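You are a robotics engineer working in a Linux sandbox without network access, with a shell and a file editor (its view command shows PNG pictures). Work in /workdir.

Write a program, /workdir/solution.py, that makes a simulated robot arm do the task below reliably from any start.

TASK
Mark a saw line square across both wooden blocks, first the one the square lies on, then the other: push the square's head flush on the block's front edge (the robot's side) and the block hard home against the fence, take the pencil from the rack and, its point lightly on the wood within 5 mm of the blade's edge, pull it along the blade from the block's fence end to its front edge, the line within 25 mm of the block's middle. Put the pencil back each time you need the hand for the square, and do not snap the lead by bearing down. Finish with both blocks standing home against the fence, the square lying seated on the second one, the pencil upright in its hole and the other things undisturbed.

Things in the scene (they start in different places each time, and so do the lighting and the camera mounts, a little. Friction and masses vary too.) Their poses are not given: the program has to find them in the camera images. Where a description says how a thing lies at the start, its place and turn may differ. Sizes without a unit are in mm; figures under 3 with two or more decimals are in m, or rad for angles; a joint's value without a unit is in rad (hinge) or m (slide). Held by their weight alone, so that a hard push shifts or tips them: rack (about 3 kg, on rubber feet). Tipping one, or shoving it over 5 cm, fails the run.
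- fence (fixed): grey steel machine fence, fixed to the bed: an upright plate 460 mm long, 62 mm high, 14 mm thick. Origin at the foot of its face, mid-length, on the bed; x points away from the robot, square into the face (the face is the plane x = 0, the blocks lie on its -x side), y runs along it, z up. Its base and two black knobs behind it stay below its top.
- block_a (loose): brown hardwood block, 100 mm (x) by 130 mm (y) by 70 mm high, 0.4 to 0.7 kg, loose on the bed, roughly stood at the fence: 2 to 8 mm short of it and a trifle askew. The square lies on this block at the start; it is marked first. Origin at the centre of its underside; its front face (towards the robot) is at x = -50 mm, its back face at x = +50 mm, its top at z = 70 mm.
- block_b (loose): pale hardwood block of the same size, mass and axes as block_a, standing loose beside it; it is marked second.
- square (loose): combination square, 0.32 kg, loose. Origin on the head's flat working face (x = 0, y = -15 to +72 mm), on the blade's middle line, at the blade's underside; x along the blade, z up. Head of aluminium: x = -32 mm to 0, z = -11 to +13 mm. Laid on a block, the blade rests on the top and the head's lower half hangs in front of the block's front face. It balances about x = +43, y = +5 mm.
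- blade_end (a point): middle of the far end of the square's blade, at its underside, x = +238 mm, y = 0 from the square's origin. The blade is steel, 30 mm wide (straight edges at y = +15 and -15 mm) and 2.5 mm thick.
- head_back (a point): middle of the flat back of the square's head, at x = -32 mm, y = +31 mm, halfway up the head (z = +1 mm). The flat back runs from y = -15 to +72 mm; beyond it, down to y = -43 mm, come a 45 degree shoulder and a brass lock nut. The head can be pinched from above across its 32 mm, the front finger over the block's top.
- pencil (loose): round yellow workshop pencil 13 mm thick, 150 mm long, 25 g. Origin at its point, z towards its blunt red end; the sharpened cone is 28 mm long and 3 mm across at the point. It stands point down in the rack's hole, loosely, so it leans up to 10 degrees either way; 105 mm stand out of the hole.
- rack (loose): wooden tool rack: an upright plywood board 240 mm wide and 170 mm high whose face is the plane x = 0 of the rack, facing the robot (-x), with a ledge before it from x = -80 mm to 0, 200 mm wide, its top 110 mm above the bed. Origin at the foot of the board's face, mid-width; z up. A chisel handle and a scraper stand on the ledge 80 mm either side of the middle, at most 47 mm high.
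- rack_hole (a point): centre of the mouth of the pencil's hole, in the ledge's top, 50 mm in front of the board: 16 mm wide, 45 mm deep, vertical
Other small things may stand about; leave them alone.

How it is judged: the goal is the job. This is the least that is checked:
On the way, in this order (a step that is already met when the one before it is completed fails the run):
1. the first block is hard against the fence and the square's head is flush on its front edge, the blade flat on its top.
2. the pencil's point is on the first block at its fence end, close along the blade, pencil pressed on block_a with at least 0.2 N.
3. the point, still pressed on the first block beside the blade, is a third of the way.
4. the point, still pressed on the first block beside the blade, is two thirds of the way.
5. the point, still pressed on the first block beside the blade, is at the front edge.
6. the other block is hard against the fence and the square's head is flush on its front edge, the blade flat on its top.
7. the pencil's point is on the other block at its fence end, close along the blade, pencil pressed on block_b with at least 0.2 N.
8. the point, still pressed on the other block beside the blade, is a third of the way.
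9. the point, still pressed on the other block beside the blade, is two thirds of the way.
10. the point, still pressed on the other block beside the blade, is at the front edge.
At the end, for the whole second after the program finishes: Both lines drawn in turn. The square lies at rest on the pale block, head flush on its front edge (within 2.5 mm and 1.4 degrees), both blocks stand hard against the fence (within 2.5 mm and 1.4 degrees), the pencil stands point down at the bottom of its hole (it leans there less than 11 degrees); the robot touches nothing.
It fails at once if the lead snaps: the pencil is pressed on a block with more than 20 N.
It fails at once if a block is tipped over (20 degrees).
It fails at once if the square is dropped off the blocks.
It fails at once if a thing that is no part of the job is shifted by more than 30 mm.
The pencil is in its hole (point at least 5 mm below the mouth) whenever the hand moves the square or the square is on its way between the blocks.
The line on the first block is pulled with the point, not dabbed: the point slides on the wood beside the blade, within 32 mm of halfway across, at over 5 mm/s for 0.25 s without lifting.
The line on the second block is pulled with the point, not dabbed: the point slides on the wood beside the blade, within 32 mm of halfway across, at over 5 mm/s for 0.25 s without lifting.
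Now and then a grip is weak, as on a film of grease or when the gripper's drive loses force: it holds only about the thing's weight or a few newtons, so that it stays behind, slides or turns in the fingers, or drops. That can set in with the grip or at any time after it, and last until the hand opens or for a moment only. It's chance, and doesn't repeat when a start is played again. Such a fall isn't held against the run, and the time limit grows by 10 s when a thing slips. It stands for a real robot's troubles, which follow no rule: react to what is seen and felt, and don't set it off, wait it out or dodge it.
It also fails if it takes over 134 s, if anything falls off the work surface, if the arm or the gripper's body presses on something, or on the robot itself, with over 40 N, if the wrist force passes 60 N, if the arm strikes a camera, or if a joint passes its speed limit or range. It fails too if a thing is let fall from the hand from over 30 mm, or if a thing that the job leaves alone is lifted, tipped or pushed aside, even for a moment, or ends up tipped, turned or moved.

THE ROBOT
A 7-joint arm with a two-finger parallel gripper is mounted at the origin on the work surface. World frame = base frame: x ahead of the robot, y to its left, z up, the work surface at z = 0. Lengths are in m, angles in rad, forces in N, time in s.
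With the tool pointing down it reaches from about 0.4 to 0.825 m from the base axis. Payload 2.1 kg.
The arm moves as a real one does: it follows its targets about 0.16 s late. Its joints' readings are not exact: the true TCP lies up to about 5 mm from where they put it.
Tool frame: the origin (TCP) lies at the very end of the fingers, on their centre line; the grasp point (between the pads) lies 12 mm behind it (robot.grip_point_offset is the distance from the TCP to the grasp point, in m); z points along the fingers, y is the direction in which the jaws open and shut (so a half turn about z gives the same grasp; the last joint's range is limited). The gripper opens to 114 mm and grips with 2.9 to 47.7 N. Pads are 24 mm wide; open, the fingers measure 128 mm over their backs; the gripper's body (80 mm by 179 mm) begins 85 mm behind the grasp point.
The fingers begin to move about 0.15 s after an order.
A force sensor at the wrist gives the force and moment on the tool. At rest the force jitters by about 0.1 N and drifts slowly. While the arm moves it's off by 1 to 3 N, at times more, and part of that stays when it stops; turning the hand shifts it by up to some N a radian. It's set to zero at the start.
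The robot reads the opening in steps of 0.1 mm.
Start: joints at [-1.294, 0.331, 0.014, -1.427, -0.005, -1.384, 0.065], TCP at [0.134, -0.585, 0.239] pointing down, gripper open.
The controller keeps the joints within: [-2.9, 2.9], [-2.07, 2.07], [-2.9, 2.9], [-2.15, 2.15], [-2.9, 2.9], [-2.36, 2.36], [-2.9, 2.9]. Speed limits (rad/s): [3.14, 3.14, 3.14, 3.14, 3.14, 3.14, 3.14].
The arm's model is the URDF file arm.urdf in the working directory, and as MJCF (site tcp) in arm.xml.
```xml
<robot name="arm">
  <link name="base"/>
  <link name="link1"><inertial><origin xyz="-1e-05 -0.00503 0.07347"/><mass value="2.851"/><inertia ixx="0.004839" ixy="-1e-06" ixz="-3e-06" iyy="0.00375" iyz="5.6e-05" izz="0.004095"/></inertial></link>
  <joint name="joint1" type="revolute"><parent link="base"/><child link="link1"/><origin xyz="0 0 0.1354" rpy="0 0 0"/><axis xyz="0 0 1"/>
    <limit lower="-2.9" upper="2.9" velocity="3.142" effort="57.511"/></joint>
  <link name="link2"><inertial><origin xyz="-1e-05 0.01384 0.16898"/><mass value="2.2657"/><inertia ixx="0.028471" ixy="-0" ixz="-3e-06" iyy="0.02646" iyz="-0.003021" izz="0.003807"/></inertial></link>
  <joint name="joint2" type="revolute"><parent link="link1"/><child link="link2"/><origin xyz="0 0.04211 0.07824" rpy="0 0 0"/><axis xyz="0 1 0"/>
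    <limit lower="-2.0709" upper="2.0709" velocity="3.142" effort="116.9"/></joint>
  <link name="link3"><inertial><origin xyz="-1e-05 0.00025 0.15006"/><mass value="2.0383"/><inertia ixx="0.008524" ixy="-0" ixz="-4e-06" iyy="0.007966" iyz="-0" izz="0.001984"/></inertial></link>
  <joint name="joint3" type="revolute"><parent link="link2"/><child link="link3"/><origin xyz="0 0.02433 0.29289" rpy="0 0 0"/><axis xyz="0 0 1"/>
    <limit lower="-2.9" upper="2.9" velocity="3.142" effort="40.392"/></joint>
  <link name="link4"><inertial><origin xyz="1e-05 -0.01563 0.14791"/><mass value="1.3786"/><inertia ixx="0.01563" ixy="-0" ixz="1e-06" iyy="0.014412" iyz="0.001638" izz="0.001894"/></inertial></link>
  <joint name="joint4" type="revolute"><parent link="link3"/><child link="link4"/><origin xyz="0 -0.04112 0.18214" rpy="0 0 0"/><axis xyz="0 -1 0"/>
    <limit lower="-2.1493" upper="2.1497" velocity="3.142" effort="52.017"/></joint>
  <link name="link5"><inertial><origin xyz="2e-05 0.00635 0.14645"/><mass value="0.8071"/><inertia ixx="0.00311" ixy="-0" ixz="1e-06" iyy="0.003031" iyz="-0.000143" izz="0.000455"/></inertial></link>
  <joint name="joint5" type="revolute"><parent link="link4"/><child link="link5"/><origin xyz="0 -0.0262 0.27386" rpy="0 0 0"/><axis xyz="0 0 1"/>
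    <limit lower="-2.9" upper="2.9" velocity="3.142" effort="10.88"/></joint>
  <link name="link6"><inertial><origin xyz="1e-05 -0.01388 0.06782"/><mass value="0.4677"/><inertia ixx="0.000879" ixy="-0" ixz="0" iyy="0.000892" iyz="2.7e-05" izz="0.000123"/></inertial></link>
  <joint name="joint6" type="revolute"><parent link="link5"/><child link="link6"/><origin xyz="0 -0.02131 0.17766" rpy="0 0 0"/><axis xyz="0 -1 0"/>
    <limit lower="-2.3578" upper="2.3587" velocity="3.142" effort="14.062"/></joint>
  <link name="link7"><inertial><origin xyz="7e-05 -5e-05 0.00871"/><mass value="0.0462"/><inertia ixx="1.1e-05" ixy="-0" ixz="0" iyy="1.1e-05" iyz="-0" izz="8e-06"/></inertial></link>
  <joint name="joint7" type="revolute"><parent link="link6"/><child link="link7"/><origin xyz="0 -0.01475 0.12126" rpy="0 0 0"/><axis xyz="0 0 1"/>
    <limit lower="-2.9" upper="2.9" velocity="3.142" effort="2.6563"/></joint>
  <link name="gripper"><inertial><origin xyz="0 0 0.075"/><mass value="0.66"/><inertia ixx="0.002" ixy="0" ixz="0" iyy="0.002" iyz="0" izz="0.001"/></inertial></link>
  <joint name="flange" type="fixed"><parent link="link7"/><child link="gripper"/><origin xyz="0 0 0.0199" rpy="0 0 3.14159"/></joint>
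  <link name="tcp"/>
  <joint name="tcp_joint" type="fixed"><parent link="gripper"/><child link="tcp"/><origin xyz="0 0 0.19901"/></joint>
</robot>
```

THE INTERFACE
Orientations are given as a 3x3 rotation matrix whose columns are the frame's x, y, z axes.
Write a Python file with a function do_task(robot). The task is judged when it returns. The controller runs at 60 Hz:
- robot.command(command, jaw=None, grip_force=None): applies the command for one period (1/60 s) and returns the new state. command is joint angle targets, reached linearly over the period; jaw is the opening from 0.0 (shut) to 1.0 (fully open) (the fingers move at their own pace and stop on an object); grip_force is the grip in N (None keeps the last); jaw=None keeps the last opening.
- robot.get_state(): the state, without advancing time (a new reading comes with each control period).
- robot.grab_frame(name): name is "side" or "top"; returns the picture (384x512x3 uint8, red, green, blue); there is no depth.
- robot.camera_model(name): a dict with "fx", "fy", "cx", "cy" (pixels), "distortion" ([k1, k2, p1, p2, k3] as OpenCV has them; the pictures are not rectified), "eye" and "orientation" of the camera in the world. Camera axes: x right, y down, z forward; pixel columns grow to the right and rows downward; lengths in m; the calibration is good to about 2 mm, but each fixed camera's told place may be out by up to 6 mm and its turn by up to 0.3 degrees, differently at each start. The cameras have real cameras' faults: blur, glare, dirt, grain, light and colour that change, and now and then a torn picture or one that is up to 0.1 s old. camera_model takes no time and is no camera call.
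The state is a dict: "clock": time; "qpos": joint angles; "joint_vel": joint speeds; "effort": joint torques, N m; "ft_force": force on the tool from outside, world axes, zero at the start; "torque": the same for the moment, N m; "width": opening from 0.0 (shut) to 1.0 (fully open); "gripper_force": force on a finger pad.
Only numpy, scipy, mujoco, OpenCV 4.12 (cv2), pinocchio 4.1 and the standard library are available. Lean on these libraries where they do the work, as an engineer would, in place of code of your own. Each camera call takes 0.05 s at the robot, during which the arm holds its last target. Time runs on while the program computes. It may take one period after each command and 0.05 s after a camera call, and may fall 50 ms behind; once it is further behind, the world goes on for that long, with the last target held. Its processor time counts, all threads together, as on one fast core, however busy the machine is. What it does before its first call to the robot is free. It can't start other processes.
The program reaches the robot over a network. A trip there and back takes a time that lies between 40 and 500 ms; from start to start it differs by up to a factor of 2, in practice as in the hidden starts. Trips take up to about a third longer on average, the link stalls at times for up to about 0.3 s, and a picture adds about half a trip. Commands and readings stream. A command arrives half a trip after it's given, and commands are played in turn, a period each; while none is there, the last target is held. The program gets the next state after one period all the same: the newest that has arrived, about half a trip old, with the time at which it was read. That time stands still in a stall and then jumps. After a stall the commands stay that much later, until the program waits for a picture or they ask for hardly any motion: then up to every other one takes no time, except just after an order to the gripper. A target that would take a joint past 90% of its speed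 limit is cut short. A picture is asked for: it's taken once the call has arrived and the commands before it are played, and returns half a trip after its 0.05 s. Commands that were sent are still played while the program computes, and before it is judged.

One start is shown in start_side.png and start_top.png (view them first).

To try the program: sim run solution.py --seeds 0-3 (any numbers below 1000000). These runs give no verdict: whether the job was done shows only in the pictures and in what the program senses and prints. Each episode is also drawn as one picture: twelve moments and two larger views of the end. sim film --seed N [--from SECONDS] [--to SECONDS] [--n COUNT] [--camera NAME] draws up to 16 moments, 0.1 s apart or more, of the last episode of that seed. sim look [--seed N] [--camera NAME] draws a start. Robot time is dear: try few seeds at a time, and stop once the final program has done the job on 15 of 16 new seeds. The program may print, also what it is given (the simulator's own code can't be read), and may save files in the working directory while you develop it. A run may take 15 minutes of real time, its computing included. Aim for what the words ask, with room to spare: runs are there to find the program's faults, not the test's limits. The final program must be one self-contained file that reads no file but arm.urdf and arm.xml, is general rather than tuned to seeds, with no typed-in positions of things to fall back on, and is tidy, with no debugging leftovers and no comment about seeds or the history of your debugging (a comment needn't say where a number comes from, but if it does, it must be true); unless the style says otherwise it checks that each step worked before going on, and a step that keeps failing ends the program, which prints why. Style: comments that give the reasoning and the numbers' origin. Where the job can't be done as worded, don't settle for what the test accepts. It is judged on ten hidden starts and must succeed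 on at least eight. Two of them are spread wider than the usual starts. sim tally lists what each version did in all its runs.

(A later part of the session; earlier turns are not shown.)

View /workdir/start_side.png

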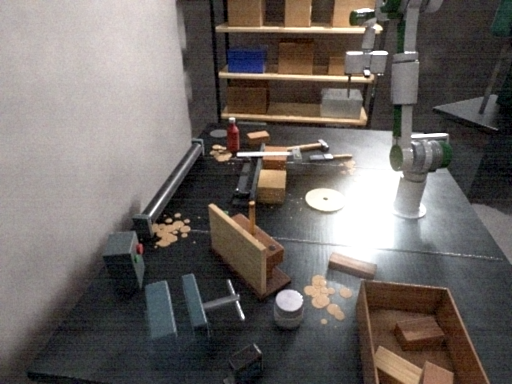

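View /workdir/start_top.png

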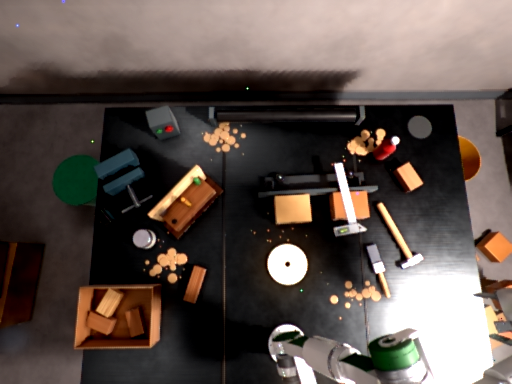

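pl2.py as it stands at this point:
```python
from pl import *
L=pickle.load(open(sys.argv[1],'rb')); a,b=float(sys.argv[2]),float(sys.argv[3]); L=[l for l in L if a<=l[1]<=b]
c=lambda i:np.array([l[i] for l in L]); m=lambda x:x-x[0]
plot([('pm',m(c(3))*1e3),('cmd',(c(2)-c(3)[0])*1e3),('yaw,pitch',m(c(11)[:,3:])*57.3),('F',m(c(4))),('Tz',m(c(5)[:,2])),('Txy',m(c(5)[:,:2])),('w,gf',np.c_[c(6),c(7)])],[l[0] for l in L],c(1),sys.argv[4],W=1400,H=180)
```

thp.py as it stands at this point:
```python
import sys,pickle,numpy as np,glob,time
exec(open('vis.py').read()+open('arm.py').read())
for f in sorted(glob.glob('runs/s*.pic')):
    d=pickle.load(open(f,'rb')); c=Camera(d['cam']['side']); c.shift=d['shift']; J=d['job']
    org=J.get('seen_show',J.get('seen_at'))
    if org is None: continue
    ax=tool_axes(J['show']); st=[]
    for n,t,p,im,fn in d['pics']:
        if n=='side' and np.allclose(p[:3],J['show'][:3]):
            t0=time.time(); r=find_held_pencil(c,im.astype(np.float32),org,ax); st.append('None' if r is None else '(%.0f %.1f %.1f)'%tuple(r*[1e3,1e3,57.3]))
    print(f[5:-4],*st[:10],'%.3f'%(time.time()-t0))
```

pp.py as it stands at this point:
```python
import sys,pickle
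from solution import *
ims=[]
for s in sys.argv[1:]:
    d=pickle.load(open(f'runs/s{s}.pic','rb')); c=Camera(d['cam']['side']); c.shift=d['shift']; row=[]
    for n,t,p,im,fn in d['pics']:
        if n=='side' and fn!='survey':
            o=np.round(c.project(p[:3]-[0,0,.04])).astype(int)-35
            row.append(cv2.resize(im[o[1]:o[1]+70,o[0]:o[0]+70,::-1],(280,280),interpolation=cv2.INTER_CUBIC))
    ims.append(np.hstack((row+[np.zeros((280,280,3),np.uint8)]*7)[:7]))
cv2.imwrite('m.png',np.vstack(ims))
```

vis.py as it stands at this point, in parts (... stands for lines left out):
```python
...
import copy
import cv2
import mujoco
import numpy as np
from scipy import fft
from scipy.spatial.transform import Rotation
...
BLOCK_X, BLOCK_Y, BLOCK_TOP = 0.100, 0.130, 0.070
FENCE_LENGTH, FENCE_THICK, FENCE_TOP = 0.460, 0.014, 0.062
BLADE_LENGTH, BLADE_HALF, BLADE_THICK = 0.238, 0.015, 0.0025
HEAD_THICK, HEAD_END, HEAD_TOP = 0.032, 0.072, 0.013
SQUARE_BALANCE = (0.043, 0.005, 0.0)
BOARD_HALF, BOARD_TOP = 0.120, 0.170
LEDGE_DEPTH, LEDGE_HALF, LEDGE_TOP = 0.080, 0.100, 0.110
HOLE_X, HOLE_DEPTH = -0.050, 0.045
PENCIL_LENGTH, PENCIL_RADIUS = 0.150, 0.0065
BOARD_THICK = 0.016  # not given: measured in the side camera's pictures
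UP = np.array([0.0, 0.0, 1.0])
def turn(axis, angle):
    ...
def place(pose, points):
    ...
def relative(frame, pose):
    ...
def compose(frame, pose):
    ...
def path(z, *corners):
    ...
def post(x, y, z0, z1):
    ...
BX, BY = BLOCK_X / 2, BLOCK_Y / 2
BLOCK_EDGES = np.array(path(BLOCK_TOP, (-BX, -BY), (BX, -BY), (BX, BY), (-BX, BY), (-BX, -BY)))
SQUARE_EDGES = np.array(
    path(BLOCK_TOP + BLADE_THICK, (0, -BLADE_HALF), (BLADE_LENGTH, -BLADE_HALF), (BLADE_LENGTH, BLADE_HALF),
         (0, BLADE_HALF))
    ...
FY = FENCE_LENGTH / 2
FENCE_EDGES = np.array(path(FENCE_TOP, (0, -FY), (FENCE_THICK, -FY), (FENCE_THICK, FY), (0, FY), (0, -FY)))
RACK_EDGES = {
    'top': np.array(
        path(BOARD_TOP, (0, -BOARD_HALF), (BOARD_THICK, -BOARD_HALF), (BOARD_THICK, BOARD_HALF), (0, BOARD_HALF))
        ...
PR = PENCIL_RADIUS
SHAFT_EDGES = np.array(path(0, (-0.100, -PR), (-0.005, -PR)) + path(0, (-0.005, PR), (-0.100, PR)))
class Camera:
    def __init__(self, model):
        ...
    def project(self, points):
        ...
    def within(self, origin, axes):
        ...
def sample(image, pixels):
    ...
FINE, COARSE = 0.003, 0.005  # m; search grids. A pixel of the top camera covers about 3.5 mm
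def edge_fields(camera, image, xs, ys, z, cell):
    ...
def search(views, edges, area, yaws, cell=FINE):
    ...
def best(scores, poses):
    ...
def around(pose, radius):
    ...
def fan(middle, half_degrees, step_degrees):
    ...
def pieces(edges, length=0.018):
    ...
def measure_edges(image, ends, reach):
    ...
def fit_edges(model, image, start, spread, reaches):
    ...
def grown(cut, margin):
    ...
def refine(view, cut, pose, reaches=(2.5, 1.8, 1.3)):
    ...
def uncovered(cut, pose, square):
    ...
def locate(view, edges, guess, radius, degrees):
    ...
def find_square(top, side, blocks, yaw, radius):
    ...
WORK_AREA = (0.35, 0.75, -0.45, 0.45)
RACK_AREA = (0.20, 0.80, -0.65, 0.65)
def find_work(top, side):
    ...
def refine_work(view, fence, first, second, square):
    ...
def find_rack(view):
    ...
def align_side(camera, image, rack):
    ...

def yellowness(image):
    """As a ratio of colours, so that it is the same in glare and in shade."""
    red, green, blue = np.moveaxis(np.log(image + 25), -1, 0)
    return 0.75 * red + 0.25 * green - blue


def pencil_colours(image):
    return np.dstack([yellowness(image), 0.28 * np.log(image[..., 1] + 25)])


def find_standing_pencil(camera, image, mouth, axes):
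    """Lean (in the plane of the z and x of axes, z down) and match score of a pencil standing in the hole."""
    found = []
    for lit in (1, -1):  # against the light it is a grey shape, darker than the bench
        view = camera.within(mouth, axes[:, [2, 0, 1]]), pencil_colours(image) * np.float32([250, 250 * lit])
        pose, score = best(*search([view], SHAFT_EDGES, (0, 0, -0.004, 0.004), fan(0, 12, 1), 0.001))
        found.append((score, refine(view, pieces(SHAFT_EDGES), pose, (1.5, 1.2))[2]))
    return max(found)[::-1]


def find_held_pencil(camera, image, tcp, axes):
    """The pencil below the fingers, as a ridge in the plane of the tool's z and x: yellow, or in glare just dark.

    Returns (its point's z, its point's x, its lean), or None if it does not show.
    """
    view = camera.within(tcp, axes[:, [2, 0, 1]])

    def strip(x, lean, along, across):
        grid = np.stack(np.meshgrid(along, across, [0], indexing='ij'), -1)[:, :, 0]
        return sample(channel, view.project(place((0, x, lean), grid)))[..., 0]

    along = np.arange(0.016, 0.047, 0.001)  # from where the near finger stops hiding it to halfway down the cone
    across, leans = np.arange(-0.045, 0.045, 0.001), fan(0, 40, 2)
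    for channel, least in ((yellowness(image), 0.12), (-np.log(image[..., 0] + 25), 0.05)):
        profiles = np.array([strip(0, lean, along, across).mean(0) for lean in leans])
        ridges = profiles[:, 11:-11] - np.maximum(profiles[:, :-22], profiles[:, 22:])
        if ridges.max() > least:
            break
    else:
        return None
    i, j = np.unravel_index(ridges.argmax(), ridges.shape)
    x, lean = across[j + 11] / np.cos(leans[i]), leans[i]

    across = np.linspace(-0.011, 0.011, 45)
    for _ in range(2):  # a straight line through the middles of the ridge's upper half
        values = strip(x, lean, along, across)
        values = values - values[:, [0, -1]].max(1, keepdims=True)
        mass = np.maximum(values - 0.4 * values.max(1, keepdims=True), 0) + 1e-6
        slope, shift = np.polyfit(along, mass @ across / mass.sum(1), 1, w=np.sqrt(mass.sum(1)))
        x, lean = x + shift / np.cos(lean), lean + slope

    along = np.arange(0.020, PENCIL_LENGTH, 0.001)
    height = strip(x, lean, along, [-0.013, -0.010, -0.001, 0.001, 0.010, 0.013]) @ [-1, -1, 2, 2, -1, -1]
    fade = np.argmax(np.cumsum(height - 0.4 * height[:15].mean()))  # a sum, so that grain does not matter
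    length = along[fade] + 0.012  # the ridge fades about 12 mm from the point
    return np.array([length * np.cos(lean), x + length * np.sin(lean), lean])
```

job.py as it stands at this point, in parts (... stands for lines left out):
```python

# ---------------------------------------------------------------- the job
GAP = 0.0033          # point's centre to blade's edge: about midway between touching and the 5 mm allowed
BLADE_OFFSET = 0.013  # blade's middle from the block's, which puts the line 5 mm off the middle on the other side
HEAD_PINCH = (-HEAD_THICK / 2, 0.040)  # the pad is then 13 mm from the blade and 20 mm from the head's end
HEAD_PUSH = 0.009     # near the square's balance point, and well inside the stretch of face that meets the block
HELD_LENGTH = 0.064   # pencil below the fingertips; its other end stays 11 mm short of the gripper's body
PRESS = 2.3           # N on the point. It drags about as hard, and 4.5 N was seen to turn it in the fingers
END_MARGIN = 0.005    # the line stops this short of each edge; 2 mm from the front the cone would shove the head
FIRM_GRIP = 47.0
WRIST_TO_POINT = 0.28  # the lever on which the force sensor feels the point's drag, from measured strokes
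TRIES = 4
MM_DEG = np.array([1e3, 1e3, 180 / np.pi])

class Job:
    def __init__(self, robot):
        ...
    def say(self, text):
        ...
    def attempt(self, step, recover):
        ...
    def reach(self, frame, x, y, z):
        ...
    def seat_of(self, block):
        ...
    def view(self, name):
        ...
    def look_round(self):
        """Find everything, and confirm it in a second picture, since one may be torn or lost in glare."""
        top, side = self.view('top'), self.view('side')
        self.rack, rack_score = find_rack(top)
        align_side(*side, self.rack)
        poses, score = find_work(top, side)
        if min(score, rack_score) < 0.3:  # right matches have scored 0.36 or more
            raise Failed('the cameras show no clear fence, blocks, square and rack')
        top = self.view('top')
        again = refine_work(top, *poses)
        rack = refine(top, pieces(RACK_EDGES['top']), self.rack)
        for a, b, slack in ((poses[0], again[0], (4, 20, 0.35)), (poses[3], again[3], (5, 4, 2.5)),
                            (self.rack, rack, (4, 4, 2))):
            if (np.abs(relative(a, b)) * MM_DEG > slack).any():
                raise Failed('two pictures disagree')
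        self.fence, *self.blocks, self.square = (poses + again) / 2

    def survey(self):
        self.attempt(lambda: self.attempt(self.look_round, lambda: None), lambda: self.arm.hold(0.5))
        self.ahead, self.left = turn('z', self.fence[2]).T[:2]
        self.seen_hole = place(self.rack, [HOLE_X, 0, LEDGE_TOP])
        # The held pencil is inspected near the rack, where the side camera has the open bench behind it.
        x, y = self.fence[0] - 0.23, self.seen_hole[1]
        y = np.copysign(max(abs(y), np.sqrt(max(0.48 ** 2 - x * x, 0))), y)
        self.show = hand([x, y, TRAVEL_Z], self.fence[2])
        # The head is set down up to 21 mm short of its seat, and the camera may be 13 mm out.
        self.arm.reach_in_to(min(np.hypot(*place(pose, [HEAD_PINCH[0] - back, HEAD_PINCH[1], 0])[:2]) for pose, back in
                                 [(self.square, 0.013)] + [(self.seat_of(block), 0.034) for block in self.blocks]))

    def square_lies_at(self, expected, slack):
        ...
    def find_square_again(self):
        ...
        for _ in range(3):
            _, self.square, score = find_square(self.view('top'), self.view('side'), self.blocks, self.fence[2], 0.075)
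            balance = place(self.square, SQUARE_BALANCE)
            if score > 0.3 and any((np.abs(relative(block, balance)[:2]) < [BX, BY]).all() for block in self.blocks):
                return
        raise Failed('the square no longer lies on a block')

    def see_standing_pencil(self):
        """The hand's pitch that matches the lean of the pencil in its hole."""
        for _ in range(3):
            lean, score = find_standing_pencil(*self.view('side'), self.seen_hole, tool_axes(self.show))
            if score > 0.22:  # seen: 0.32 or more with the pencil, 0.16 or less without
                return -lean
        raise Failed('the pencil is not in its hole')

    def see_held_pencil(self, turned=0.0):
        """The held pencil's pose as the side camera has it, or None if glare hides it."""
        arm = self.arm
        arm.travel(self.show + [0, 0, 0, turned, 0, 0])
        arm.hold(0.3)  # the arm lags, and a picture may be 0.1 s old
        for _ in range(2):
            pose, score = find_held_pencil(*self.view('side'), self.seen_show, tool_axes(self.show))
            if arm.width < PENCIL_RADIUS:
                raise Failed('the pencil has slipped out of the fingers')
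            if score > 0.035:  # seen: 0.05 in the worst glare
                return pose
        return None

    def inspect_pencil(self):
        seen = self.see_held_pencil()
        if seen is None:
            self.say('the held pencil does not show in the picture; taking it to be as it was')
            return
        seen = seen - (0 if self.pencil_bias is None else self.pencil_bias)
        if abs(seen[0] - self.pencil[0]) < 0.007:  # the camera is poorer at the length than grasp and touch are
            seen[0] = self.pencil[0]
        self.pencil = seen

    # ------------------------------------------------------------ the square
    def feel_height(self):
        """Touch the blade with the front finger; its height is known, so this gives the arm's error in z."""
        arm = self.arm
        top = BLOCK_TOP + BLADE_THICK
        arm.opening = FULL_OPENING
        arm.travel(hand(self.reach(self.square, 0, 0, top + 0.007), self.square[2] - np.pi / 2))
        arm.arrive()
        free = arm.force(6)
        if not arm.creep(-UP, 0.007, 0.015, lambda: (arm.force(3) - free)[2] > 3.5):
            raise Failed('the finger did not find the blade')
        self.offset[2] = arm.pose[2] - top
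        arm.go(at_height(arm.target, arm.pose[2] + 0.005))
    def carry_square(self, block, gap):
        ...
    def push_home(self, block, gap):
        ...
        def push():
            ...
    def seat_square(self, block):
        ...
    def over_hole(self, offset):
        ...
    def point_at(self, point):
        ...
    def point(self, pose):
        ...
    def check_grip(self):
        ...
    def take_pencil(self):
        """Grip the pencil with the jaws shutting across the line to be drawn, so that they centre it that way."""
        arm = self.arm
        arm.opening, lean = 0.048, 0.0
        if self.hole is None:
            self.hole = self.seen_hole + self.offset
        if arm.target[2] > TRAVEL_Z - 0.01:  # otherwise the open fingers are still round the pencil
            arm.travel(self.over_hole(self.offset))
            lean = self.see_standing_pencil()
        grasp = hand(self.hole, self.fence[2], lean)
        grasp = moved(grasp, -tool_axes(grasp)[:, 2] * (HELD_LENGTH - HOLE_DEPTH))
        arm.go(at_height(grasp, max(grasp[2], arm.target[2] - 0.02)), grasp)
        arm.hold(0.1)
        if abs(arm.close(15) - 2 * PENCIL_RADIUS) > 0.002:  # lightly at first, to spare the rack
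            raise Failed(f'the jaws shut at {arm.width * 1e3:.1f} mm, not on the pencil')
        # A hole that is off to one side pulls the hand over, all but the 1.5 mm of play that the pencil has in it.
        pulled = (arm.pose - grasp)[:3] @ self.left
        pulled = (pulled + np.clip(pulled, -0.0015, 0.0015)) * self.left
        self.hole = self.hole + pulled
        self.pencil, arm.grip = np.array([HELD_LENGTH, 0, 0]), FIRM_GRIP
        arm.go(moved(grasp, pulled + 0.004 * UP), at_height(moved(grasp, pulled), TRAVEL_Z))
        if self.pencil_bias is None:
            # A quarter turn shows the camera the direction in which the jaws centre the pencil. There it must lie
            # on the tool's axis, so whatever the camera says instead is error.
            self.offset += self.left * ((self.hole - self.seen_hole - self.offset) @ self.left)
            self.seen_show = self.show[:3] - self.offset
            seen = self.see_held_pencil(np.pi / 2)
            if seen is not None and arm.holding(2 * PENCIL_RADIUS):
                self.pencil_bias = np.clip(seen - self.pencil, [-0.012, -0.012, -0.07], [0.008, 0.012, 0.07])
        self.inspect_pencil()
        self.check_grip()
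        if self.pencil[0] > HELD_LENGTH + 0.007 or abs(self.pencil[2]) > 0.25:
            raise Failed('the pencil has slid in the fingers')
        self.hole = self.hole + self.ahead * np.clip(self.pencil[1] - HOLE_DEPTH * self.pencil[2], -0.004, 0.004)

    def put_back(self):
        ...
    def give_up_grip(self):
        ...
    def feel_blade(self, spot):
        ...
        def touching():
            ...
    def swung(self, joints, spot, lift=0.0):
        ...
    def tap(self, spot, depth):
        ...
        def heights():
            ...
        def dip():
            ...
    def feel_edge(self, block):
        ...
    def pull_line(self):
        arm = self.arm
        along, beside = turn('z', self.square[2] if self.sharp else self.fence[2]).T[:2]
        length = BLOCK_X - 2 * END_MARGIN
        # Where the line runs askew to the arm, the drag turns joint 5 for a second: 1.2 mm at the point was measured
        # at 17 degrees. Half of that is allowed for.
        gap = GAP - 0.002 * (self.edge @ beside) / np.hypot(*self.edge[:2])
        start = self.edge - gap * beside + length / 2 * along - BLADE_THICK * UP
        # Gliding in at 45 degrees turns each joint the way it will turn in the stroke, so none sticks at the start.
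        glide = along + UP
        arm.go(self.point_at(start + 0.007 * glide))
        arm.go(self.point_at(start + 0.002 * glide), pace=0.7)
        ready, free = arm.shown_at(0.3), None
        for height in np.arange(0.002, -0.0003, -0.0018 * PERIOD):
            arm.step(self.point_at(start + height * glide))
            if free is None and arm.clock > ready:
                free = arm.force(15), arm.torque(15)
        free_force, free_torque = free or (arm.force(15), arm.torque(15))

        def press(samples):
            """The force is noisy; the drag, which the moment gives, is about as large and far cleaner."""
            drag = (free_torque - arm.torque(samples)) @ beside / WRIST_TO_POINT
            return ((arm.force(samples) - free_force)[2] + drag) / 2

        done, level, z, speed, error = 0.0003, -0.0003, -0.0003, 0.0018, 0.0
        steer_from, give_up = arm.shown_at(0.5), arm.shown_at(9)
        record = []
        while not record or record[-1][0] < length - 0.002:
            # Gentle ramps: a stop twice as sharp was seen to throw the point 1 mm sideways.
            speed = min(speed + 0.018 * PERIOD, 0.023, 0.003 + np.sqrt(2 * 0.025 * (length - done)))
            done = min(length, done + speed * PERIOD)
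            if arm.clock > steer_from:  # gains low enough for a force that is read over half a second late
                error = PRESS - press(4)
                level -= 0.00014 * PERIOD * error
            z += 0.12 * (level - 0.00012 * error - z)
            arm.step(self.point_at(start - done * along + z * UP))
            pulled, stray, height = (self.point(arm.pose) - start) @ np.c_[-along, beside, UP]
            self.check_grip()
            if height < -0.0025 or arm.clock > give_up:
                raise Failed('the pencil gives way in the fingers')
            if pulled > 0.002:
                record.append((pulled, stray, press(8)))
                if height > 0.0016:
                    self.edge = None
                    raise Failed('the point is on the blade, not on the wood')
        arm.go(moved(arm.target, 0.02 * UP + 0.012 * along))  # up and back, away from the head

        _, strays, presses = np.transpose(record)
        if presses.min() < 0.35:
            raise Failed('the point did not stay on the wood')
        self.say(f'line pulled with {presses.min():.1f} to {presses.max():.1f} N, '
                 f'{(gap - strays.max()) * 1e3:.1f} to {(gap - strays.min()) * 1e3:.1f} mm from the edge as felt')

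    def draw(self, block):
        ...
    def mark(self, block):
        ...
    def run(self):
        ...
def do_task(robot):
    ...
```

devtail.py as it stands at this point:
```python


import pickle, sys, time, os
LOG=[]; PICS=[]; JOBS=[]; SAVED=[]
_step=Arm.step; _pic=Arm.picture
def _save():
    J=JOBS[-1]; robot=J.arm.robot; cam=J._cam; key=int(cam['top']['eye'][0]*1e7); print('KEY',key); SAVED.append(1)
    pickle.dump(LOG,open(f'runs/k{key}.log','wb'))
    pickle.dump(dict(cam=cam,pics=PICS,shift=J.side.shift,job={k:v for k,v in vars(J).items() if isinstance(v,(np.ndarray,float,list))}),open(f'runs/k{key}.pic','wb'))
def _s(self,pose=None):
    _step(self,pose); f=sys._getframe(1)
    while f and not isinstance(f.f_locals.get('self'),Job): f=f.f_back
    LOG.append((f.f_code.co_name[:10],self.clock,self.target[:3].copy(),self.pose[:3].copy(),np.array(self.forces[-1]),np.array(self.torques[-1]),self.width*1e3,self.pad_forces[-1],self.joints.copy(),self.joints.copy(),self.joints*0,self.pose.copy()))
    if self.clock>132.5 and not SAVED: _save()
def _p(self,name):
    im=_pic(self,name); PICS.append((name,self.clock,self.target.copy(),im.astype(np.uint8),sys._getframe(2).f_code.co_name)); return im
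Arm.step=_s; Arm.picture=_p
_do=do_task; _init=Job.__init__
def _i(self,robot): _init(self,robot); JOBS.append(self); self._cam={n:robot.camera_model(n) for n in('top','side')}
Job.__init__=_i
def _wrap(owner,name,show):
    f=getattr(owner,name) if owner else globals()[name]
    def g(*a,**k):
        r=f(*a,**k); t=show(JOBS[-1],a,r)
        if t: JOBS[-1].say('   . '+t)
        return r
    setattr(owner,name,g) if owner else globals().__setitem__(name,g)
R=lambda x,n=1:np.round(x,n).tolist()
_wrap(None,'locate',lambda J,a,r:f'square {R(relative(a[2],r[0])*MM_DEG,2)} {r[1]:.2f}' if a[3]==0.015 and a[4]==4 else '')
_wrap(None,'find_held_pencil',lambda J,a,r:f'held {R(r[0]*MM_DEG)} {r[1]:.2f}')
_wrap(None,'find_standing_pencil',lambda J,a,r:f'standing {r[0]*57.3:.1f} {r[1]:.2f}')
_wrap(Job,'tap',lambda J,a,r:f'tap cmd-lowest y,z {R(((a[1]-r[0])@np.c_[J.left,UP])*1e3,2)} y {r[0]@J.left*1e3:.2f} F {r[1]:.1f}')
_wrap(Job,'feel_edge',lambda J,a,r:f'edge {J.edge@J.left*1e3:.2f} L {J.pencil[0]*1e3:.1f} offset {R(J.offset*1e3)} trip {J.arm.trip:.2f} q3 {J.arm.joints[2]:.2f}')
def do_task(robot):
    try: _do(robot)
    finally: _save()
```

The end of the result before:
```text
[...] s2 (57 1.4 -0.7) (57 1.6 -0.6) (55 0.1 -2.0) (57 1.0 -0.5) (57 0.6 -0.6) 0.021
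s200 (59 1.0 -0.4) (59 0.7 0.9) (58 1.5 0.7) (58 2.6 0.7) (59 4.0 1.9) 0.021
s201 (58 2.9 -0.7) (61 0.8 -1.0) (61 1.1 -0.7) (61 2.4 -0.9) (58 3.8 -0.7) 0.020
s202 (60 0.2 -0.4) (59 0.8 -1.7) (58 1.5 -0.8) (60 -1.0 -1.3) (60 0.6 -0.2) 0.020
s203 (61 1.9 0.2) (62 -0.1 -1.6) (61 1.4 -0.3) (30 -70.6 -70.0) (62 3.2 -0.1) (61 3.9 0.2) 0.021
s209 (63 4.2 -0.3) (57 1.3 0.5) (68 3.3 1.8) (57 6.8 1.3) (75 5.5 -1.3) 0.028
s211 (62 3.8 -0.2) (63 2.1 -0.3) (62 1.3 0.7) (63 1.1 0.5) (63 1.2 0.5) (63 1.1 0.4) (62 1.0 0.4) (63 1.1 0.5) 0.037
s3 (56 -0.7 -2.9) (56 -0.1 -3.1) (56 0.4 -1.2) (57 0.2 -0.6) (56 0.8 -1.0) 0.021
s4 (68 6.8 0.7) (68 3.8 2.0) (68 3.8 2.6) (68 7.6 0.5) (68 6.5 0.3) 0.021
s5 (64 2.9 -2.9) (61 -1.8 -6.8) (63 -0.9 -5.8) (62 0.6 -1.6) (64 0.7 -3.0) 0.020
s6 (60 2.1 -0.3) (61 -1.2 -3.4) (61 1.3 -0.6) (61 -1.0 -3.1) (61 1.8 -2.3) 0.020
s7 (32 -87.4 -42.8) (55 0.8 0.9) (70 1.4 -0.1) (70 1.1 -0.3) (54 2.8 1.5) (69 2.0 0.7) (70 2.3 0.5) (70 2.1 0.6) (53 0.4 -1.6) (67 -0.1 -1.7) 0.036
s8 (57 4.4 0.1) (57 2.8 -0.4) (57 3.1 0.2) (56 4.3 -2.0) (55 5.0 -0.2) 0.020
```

```bash
cd /workdir && cat > thq.py <<'E'
import sys,pickle,numpy as np,glob,time
exec(open('vis.py').read().replace("    fade = np","    print((height[::3][:24]/height[:15].mean()*10).round().astype(int), '%.2f'%ridges.max(),least)\n    fade = np")+open('arm.py').read())
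np.set_printoptions(linewidth=200)
for s in (209,7,11,211,4):
    d=pickle.load(open(f'runs/s{s}.pic','rb')); c=Camera(d['cam']['side']); c.shift=d['shift']; J=d['job']; print(s)
    org=J.get('seen_show',J.get('seen_at')); ax=tool_axes(J['show'])
    for n,t,p,im,fn in d['pics'][:22]:
        if n=='side' and np.allclose(p[:3],J['show'][:3]): find_held_pencil(c,im.astype(np.float32),org,ax)
E
python thq.py
```

```text
209
[10 10 10 10 10  9 10  8  7  5  4  4  3  3  2  2  1  1  1  1  1  1  1  1] 0.37 0.12
[10 10 11 10  9  8  8  6  5  3  2  3  3  3  4  3  2  1  0  0  0  0  0  0] 0.28 0.12
[10 10 10 10 10  9  8  7  7  6  5  5  4  3  2  0 -1 -2 -2 -2 -1  0  0  1] 0.32 0.12
[10 12  9 10 10  9  8  6  5  4  3  3  2  2  1  0 -1 -1 -1 -1 -1 -1 -1  0] 0.33 0.12
[ 9 10 10 10 10  9  9  8  8  7  5  4  5  5  4  3  2  0  0  0  0  0  0 -1] 0.33 0.12
7
[ -7  15  19  14   5   0   0  -1  -4  -2   3   9   0 -12 -16 -10  -3   0   0   2   1  -3   2  -1] 0.12 0.05
[10 11 10 10  9  8  7  5  4  2  1  0 -1 -1 -1 -1 -1  0  0  0  0  0  0 -1] 0.14 0.12
[11 10 10 10 10 10 10 11 11 10  9  8  6  4  2  0  0  0  0  0  0  0  0  0] 0.70 0.05
[11 10 10 10 10 10 10 11 11 10  9  7  6  4  2  0  0  0  0  0  0  0  0  0] 0.67 0.05
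[10 11 10 10  9  8  7  5  3  1  0 -1 -1 -1 -1 -1  0  0  0  0  0  0  0  0] 0.12 0.12
[10 10 10 10 10 10 11 11 11 10  8  6  4  3  2  0  0  0  0  0  0  0  0  0] 0.63 0.05
[11 10 10 10 10 10 10 11 11 11  9  7  5  3  1  0  0  0  0  0  0  0  0  0] 0.67 0.05
[11 10 10 10 10 10 10 11 11 10  9  7  5  4  2  0  0  0  0  0  0  0  0  0] 0.65 0.05
[10 11 11 10  9  8  6  4  3  1  0 -1 -1 -1  0  0  0  0  0  0  0  0  0  0] 0.16 0.12
[11 10 10 10 10 10 10 10 10  9  8  6  4  2  0  0  0  0  0  0  0  0  0  0] 0.63 0.05
[11 11 10 10  9  7  6  4  2  1  0 -1 -1 -1 -1  0  0  0  0  0  0  0  0  0] 0.14 0.12
[11 11 10 10  9  9  9 10 10  9  8  7  5  3  1  0  0  0  0  0  0  0  0  0] 0.62 0.05
11
[13 12 10  9  8  8  9  9  7  6  4  2  0  0  0  0  0  0  0  0  0  0  0  0] 0.34 0.05
[10 10 10 10 10 11 12 13 14 14 13 11  8  4  1  0  0  0  0  0  0  0  0  0] 0.52 0.05
[11 11 10 10  9  9 10 10 10  9  8  6  4  1  0  0  0  0  0  0  0  0  0  0] 0.59 0.05
[12 11 10  9  9  9  9 10 10  9  7  3  0  0  0  0  0  0  0  0  0  0  0  0] 0.25 0.05
[11 11 10  9  9 10 10 10  9  7  5  2  0  0  0  0  0  0  0  0  0  0  0  0] 0.25 0.05
[12 11 10  9  9  9  9  9  9  8  6  4  1  0  0  0  0  0  0  0  0  0  0  0] 0.24 0.05
[10  9 10 10 11 11 12 14 14 14 12  9  7  3  1  0  0  0  0  0  0  0  0  0] 0.51 0.05
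[ 9 10 10 10 11 11 12 13 13 13 12 10  7  3  1  0  0  0  0  0  0  0  0  0] 0.51 0.05
[10 10 10 10 10 11 12 13 13 12 11  9  6  3  0  0  0  0  0  0  0  0  0  0] 0.49 0.05
211
[11 11 10 10  9  9  9  8  7  6  4  2  1  0  0  0  0  0  0  0  0  0  0  0] 0.21 0.05
[11 10 10 10  9  9  9  9  8  7  5  3  1  0  0  0  0  0  0  0  0  0  0  0] 0.23 0.05
[11 11 10 10  9  9  9  8  7  6  4  3  1  0  0  0  0  0  0  0  0  0  0  0] 0.20 0.05
[11 11 10 10  9  9  9  8  8  6  5  3  2  0  0  0  0  0  0  0  0  0  0  0] 0.20 0.05
[11 11 10 10  9  9  9  8  7  6  5  3  1  0  0  0  0  0  0  0  0  0  0  0] 0.21 0.05
[11 11 10 10  9  9  9  8  7  6  5  3  1  0  0  0  0  0  0  0  0  0  0  0] 0.19 0.05
[11 11 10 10  9  9  9  8  8  6  5  3  1  0  0  0  0  0  0  0  0  0  0  0] 0.19 0.05
[11 11 10 10  9  9  9  8  7  6  5  3  1  0  0  0  0  0  0  0  0  0  0  0] 0.21 0.05
4
[10 10 10 10 10 10 10  9  9  8  7  6  4  3  2  3  3  2 -1 -2 -2 -1  0  0] 0.29 0.12
[ 9 10 10 10 10 10 10 10  9  8  7  6  4  3  1  1  2  3  1 -2 -1 -1  0  0] 0.29 0.12
[ 9 10 10 10 10 10 10 10  9  8  7  6  4  2  1  1  3  4  1 -1 -1 -1  0  0] 0.29 0.12
[10 10 10 10 10 10 10 10  9  8  6  6  4  3  2  3  3  1 -1 -2 -1 -1  0  0] 0.29 0.12
[10 10 10 10 10 10  9  9  8  8  7  5  4  3  2  3  4  2 -1 -2 -2 -1  0  0] 0.29 0.12
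```

```bash
cd /workdir && python pl2.py runs/s209.log 78 93 m.png
```

View /workdir/m.png

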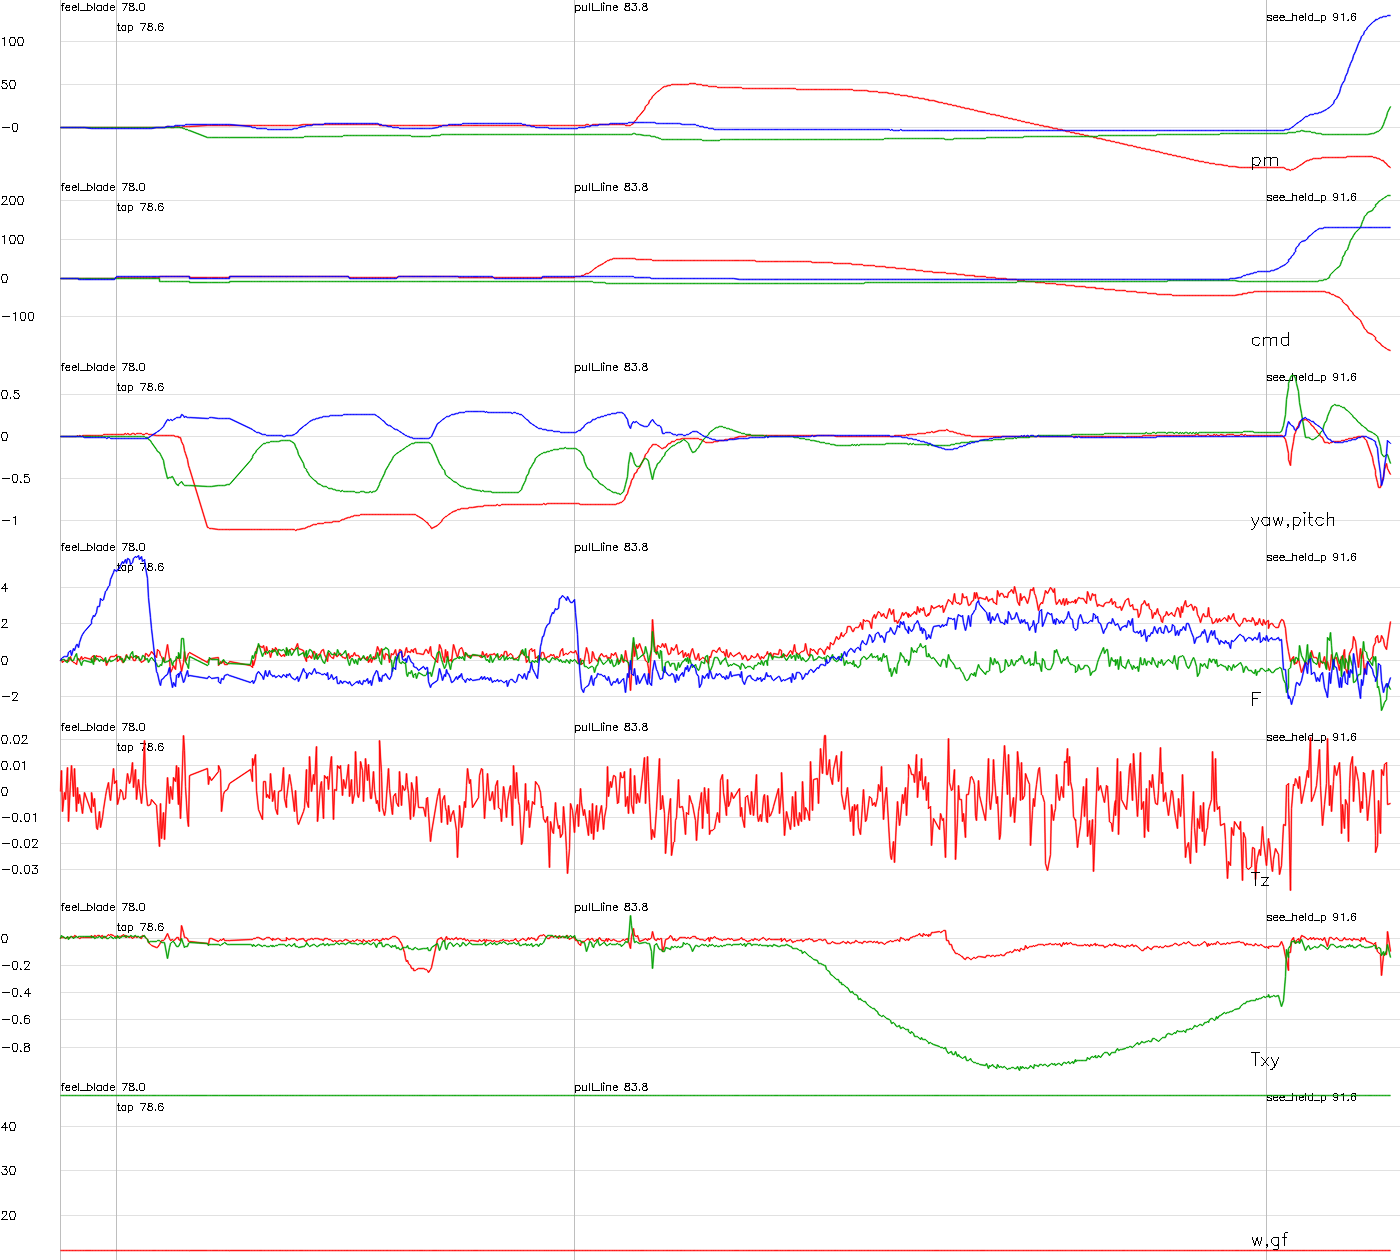

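```bash
cd /workdir && python - <<'E'
def sub(s,a,b):
    assert s.count(a)==1,a
    return s.replace(a,b)
s=open('vis.py').read()
s=sub(s,s[s.index("    for channel, least in"):s.index("    x, lean = across[j + 11]")],
'''    # Darkness counts for less, because on a pencil that is lit from one side it lies off the middle.
    channels = np.dstack([yellowness(image), -0.4 * np.log(image[..., 0] + 25)])
    profiles = np.array([strip(0, lean, along, across).mean(0) for lean in leans])
    ridges = profiles[:, 11:-11] - np.maximum(profiles[:, :-22], profiles[:, 22:])
    if ridges.max() < 0.03:  # seen: 0.08 in the worst glare
        return None
    i, j, channel = np.unravel_index(ridges.argmax(), ridges.shape)
''')
s=sub(s,"return sample(channel, view.project(place((0, x, lean), grid)))[..., 0]","return sample(channels, view.project(place((0, x, lean), grid)))")
s=sub(s,"values = strip(x, lean, along, across)\n","values = strip(x, lean, along, across)[..., channel]\n")
s=sub(s,s[s.index("    height = strip(x, lean, along, [-0.013"):s.index("    return np.array([length * np.cos")],
'''    across = [-0.013, -0.010, -0.001, 0.001, 0.010, 0.013]
    height = strip(x, lean, along, across)[..., channel] @ [-1, -1, 2, 2, -1, -1]
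    fade = np.argmax(np.cumsum(height - 0.55 * height[:15].mean()))  # a sum, so that grain matters little
    length = along[fade] + (0.016, 0.008)[channel]  # about this far from the point each ridge has faded
''')
s=sub(s,'''def pencil_colours(image):
    return np.dstack([yellowness(image), 0.28 * np.log(image[..., 1] + 25)])


''','')
s=sub(s,'''    found = []
    for lit in (1, -1):  # against the light it is a grey shape, darker than the bench
        view = camera.within(mouth, axes[:, [2, 0, 1]]), pencil_colours(image) * np.float32([250, 250 * lit])
''','''    yellow, light, found = 250 * yellowness(image), 70 * np.log(image[..., 1] + 25), []
    for brightness in (light, -light):  # against glare it is only a grey shape, darker than the bench
        view = camera.within(mouth, axes[:, [2, 0, 1]]), np.dstack([yellow, brightness])
''')
open('vis.py','w').write(s)

s=open('job.py').read()
s=sub(s,s[s.index("    def see_standing_pencil"):s.index("    # ------------------------------------------------------------ the square")],
'''    def see_standing_pencil(self):
        """The hand's pitch that matches the lean of the pencil in its hole."""
        for _ in range(3):
            lean, score = find_standing_pencil(*self.view('side'), self.seen_hole, tool_axes(self.show))
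            if score > 0.3:  # seen: 0.43 or more with the pencil, 0.23 or less without
                return -lean
            if 0.6 * self.standing_score < score:  # too faint to measure, but it was no clearer at the start
                return 0.0
        raise Failed('the pencil is not in its hole')

    def see_held_pencil(self, turned=0.0):
        """The held pencil's pose, or None if the pictures don't tell. A surprise has to show in two of them."""
        arm = self.arm
        arm.travel(self.show + [0, 0, 0, turned, 0, 0])
        arm.hold(0.3)  # the arm lags, and a picture may be 0.1 s old
        known = [self.pencil]
        for _ in range(3):
            seen = find_held_pencil(*self.view('side'), self.seen_show, tool_axes(self.show))
            if arm.width < PENCIL_RADIUS:
                raise Failed('the pencil has slipped out of the fingers')
            if seen is not None:
                seen = seen - (0 if self.pencil_bias is None else self.pencil_bias)
                if any((np.abs(seen - other) < [LENGTH_DOUBT, 0.0045, 0.07]).all() for other in known):
                    return seen
                known.append(seen)
        return None

    def inspect_pencil(self):
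        seen = self.see_held_pencil()
        if seen is None:
            self.say('the held pencil is not clear in the pictures; taking it to be as it was')
            return
        # Grasp and touch know the length better than the camera does. It is only heeded if the pencil has slid
        # well out, since taking it to be too short would drive the point into things.
        if seen[0] < self.pencil[0] + LENGTH_DOUBT:
            seen[0] = self.pencil[0]
        self.pencil = seen

''')
s=sub(s,"PRESS = 2.3 ","LENGTH_DOUBT = 0.010  # the side camera's readings of that length were seen to differ by nearly this much\nPRESS = 2.3 ")
s=sub(s,"if self.pencil[0] > HELD_LENGTH + 0.007 or","if self.pencil[0] > HELD_LENGTH + LENGTH_DOUBT or")
s=sub(s,'''        self.fence, *self.blocks, self.square = (poses + again) / 2
''','''        self.fence, *self.blocks, self.square = (poses + again) / 2
        self.seen_hole = place(self.rack, [HOLE_X, 0, LEDGE_TOP])
        self.standing_score = find_standing_pencil(*side, self.seen_hole, tool_axes(hand(UP, self.fence[2])))[1]
''')
s=sub(s,'''.T[:2]
        self.seen_hole = place(self.rack, [HOLE_X, 0, LEDGE_TOP])
''','''.T[:2]
''')
s=sub(s,s[s.index("        # Where the line runs askew"):s.index("        start = self.edge - gap")],
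'''        # Left of the base, the drag turns joint 5 away from the blade for a second: 1.2 mm at the point was measured
        # at 17 degrees. Half of that is allowed for.
        gap = GAP - 0.002 * max(self.edge @ beside, 0) / np.hypot(*self.edge[:2])
''')
s=sub(s,s[s.index("            pulled, stray, height = "):s.index("        self.say(f'line pulled")],
'''            pulled, stray, height = (self.point(arm.pose) - start) @ np.c_[-along, beside, UP]
            self.check_grip()
            if height < -0.0025 or arm.clock > give_up:
                raise Failed('the pencil gives way in the fingers')
            if pulled > 0.002:
                record.append((pulled, stray, press(8)))
                if height > 0.0016:
                    self.edge = None
                    raise Failed('the point is on the blade, not on the wood')
                if press(8) < 0.35:
                    raise Failed('the point did not stay on the wood')
        # Joint 2 alone lifts the point, up and away from the head.
        arm.go_joints(self.swung(arm.joints, self.point(arm.target), 0.018), 0.4)

        _, strays, presses = np.transpose(record)
''')
s=sub(s,"4.5 N was seen to turn it in the fingers","4.5 N was seen to turn it in the fingers")
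open('job.py','w').write(s)
s=open('devtail.py').read()
s=s.replace("f'held {R(r[0]*MM_DEG)} {r[1]:.2f}'","f'held {r if r is None else R(r*MM_DEG)}'")
open('devtail.py','w').write(s)
E
python thp.py
```

```text
s0 (61 4.7 0.2) (61 3.0 0.1) 0.023
s1 (65 1.1 -2.2) (67 3.1 -1.0) (66 2.8 -1.2) (65 -2.0 -2.5) (66 -3.1 -3.1) 0.024
s11 (55 2.7 -1.9) (65 2.0 -0.3) (61 2.3 0.4) (58 10.9 5.5) (57 4.5 -2.9) (59 7.2 0.4) (64 1.6 -2.1) (65 1.5 -2.6) (64 2.4 -1.5) 0.022
s118 (73 3.4 1.3) (73 1.2 -1.0) (63 3.0 0.5) (73 2.2 -0.0) (72 3.7 1.2) 0.022
s2 (59 0.9 -1.4) (59 1.2 -1.1) (57 0.1 -1.3) (59 1.0 -0.0) (59 0.7 -0.0) 0.023
s200 (59 1.0 -0.4) (59 0.7 0.9) (58 1.5 0.7) (58 2.6 0.7) (58 4.0 1.9) 0.022
s201 (59 2.9 -0.7) (61 0.8 -1.0) (61 1.1 -0.7) (61 2.4 -0.9) (59 3.8 -0.7) 0.024
s202 (64 0.1 -0.4) (63 0.9 -1.4) (63 1.6 -0.4) (64 -1.0 -0.9) (63 0.6 0.0) 0.022
s203 (64 1.2 -0.3) (66 -0.7 -2.2) (64 1.0 -0.6) (28 -65.0 -70.0) (68 3.0 -0.0) (66 3.7 0.2) 0.023
s209 (62 4.2 -0.3) (57 1.3 0.5) (64 3.2 1.8) (58 6.9 1.3) (64 5.7 -1.3) 0.021
s211 (55 3.8 -0.2) (56 2.1 -0.3) (56 1.2 0.7) (56 1.1 0.5) (56 1.1 0.5) (55 1.0 0.4) (55 1.0 0.4) (56 1.1 0.5) 0.022
s3 (61 -0.2 -1.5) (60 0.5 -1.7) (60 0.9 -0.2) (61 0.8 0.5) (60 1.3 0.1) 0.021
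s4 (69 6.8 0.7) (69 3.8 2.0) (69 3.9 2.6) (69 7.6 0.5) (68 6.5 0.3) 0.022
s5 (64 2.9 -2.9) (59 -1.5 -6.8) (64 -1.0 -5.8) (62 0.6 -1.6) (64 0.7 -3.0) 0.022
s6 (61 2.1 -0.3) (61 -1.2 -3.4) (62 1.2 -0.6) (59 -0.9 -3.1) (60 1.8 -2.3) 0.021
s7 (29 -84.6 -42.8) (65 -0.3 -0.5) (64 1.4 -0.1) (64 1.2 -0.3) (63 1.2 -0.2) (62 1.9 0.7) (63 2.2 0.5) (63 2.1 0.6) (63 -1.3 -2.7) (61 0.1 -1.7) 0.022
s8 (57 4.4 0.1) (58 2.7 -0.4) (58 3.1 0.2) (57 4.3 -2.0) (56 5.0 -0.2) 0.023
```

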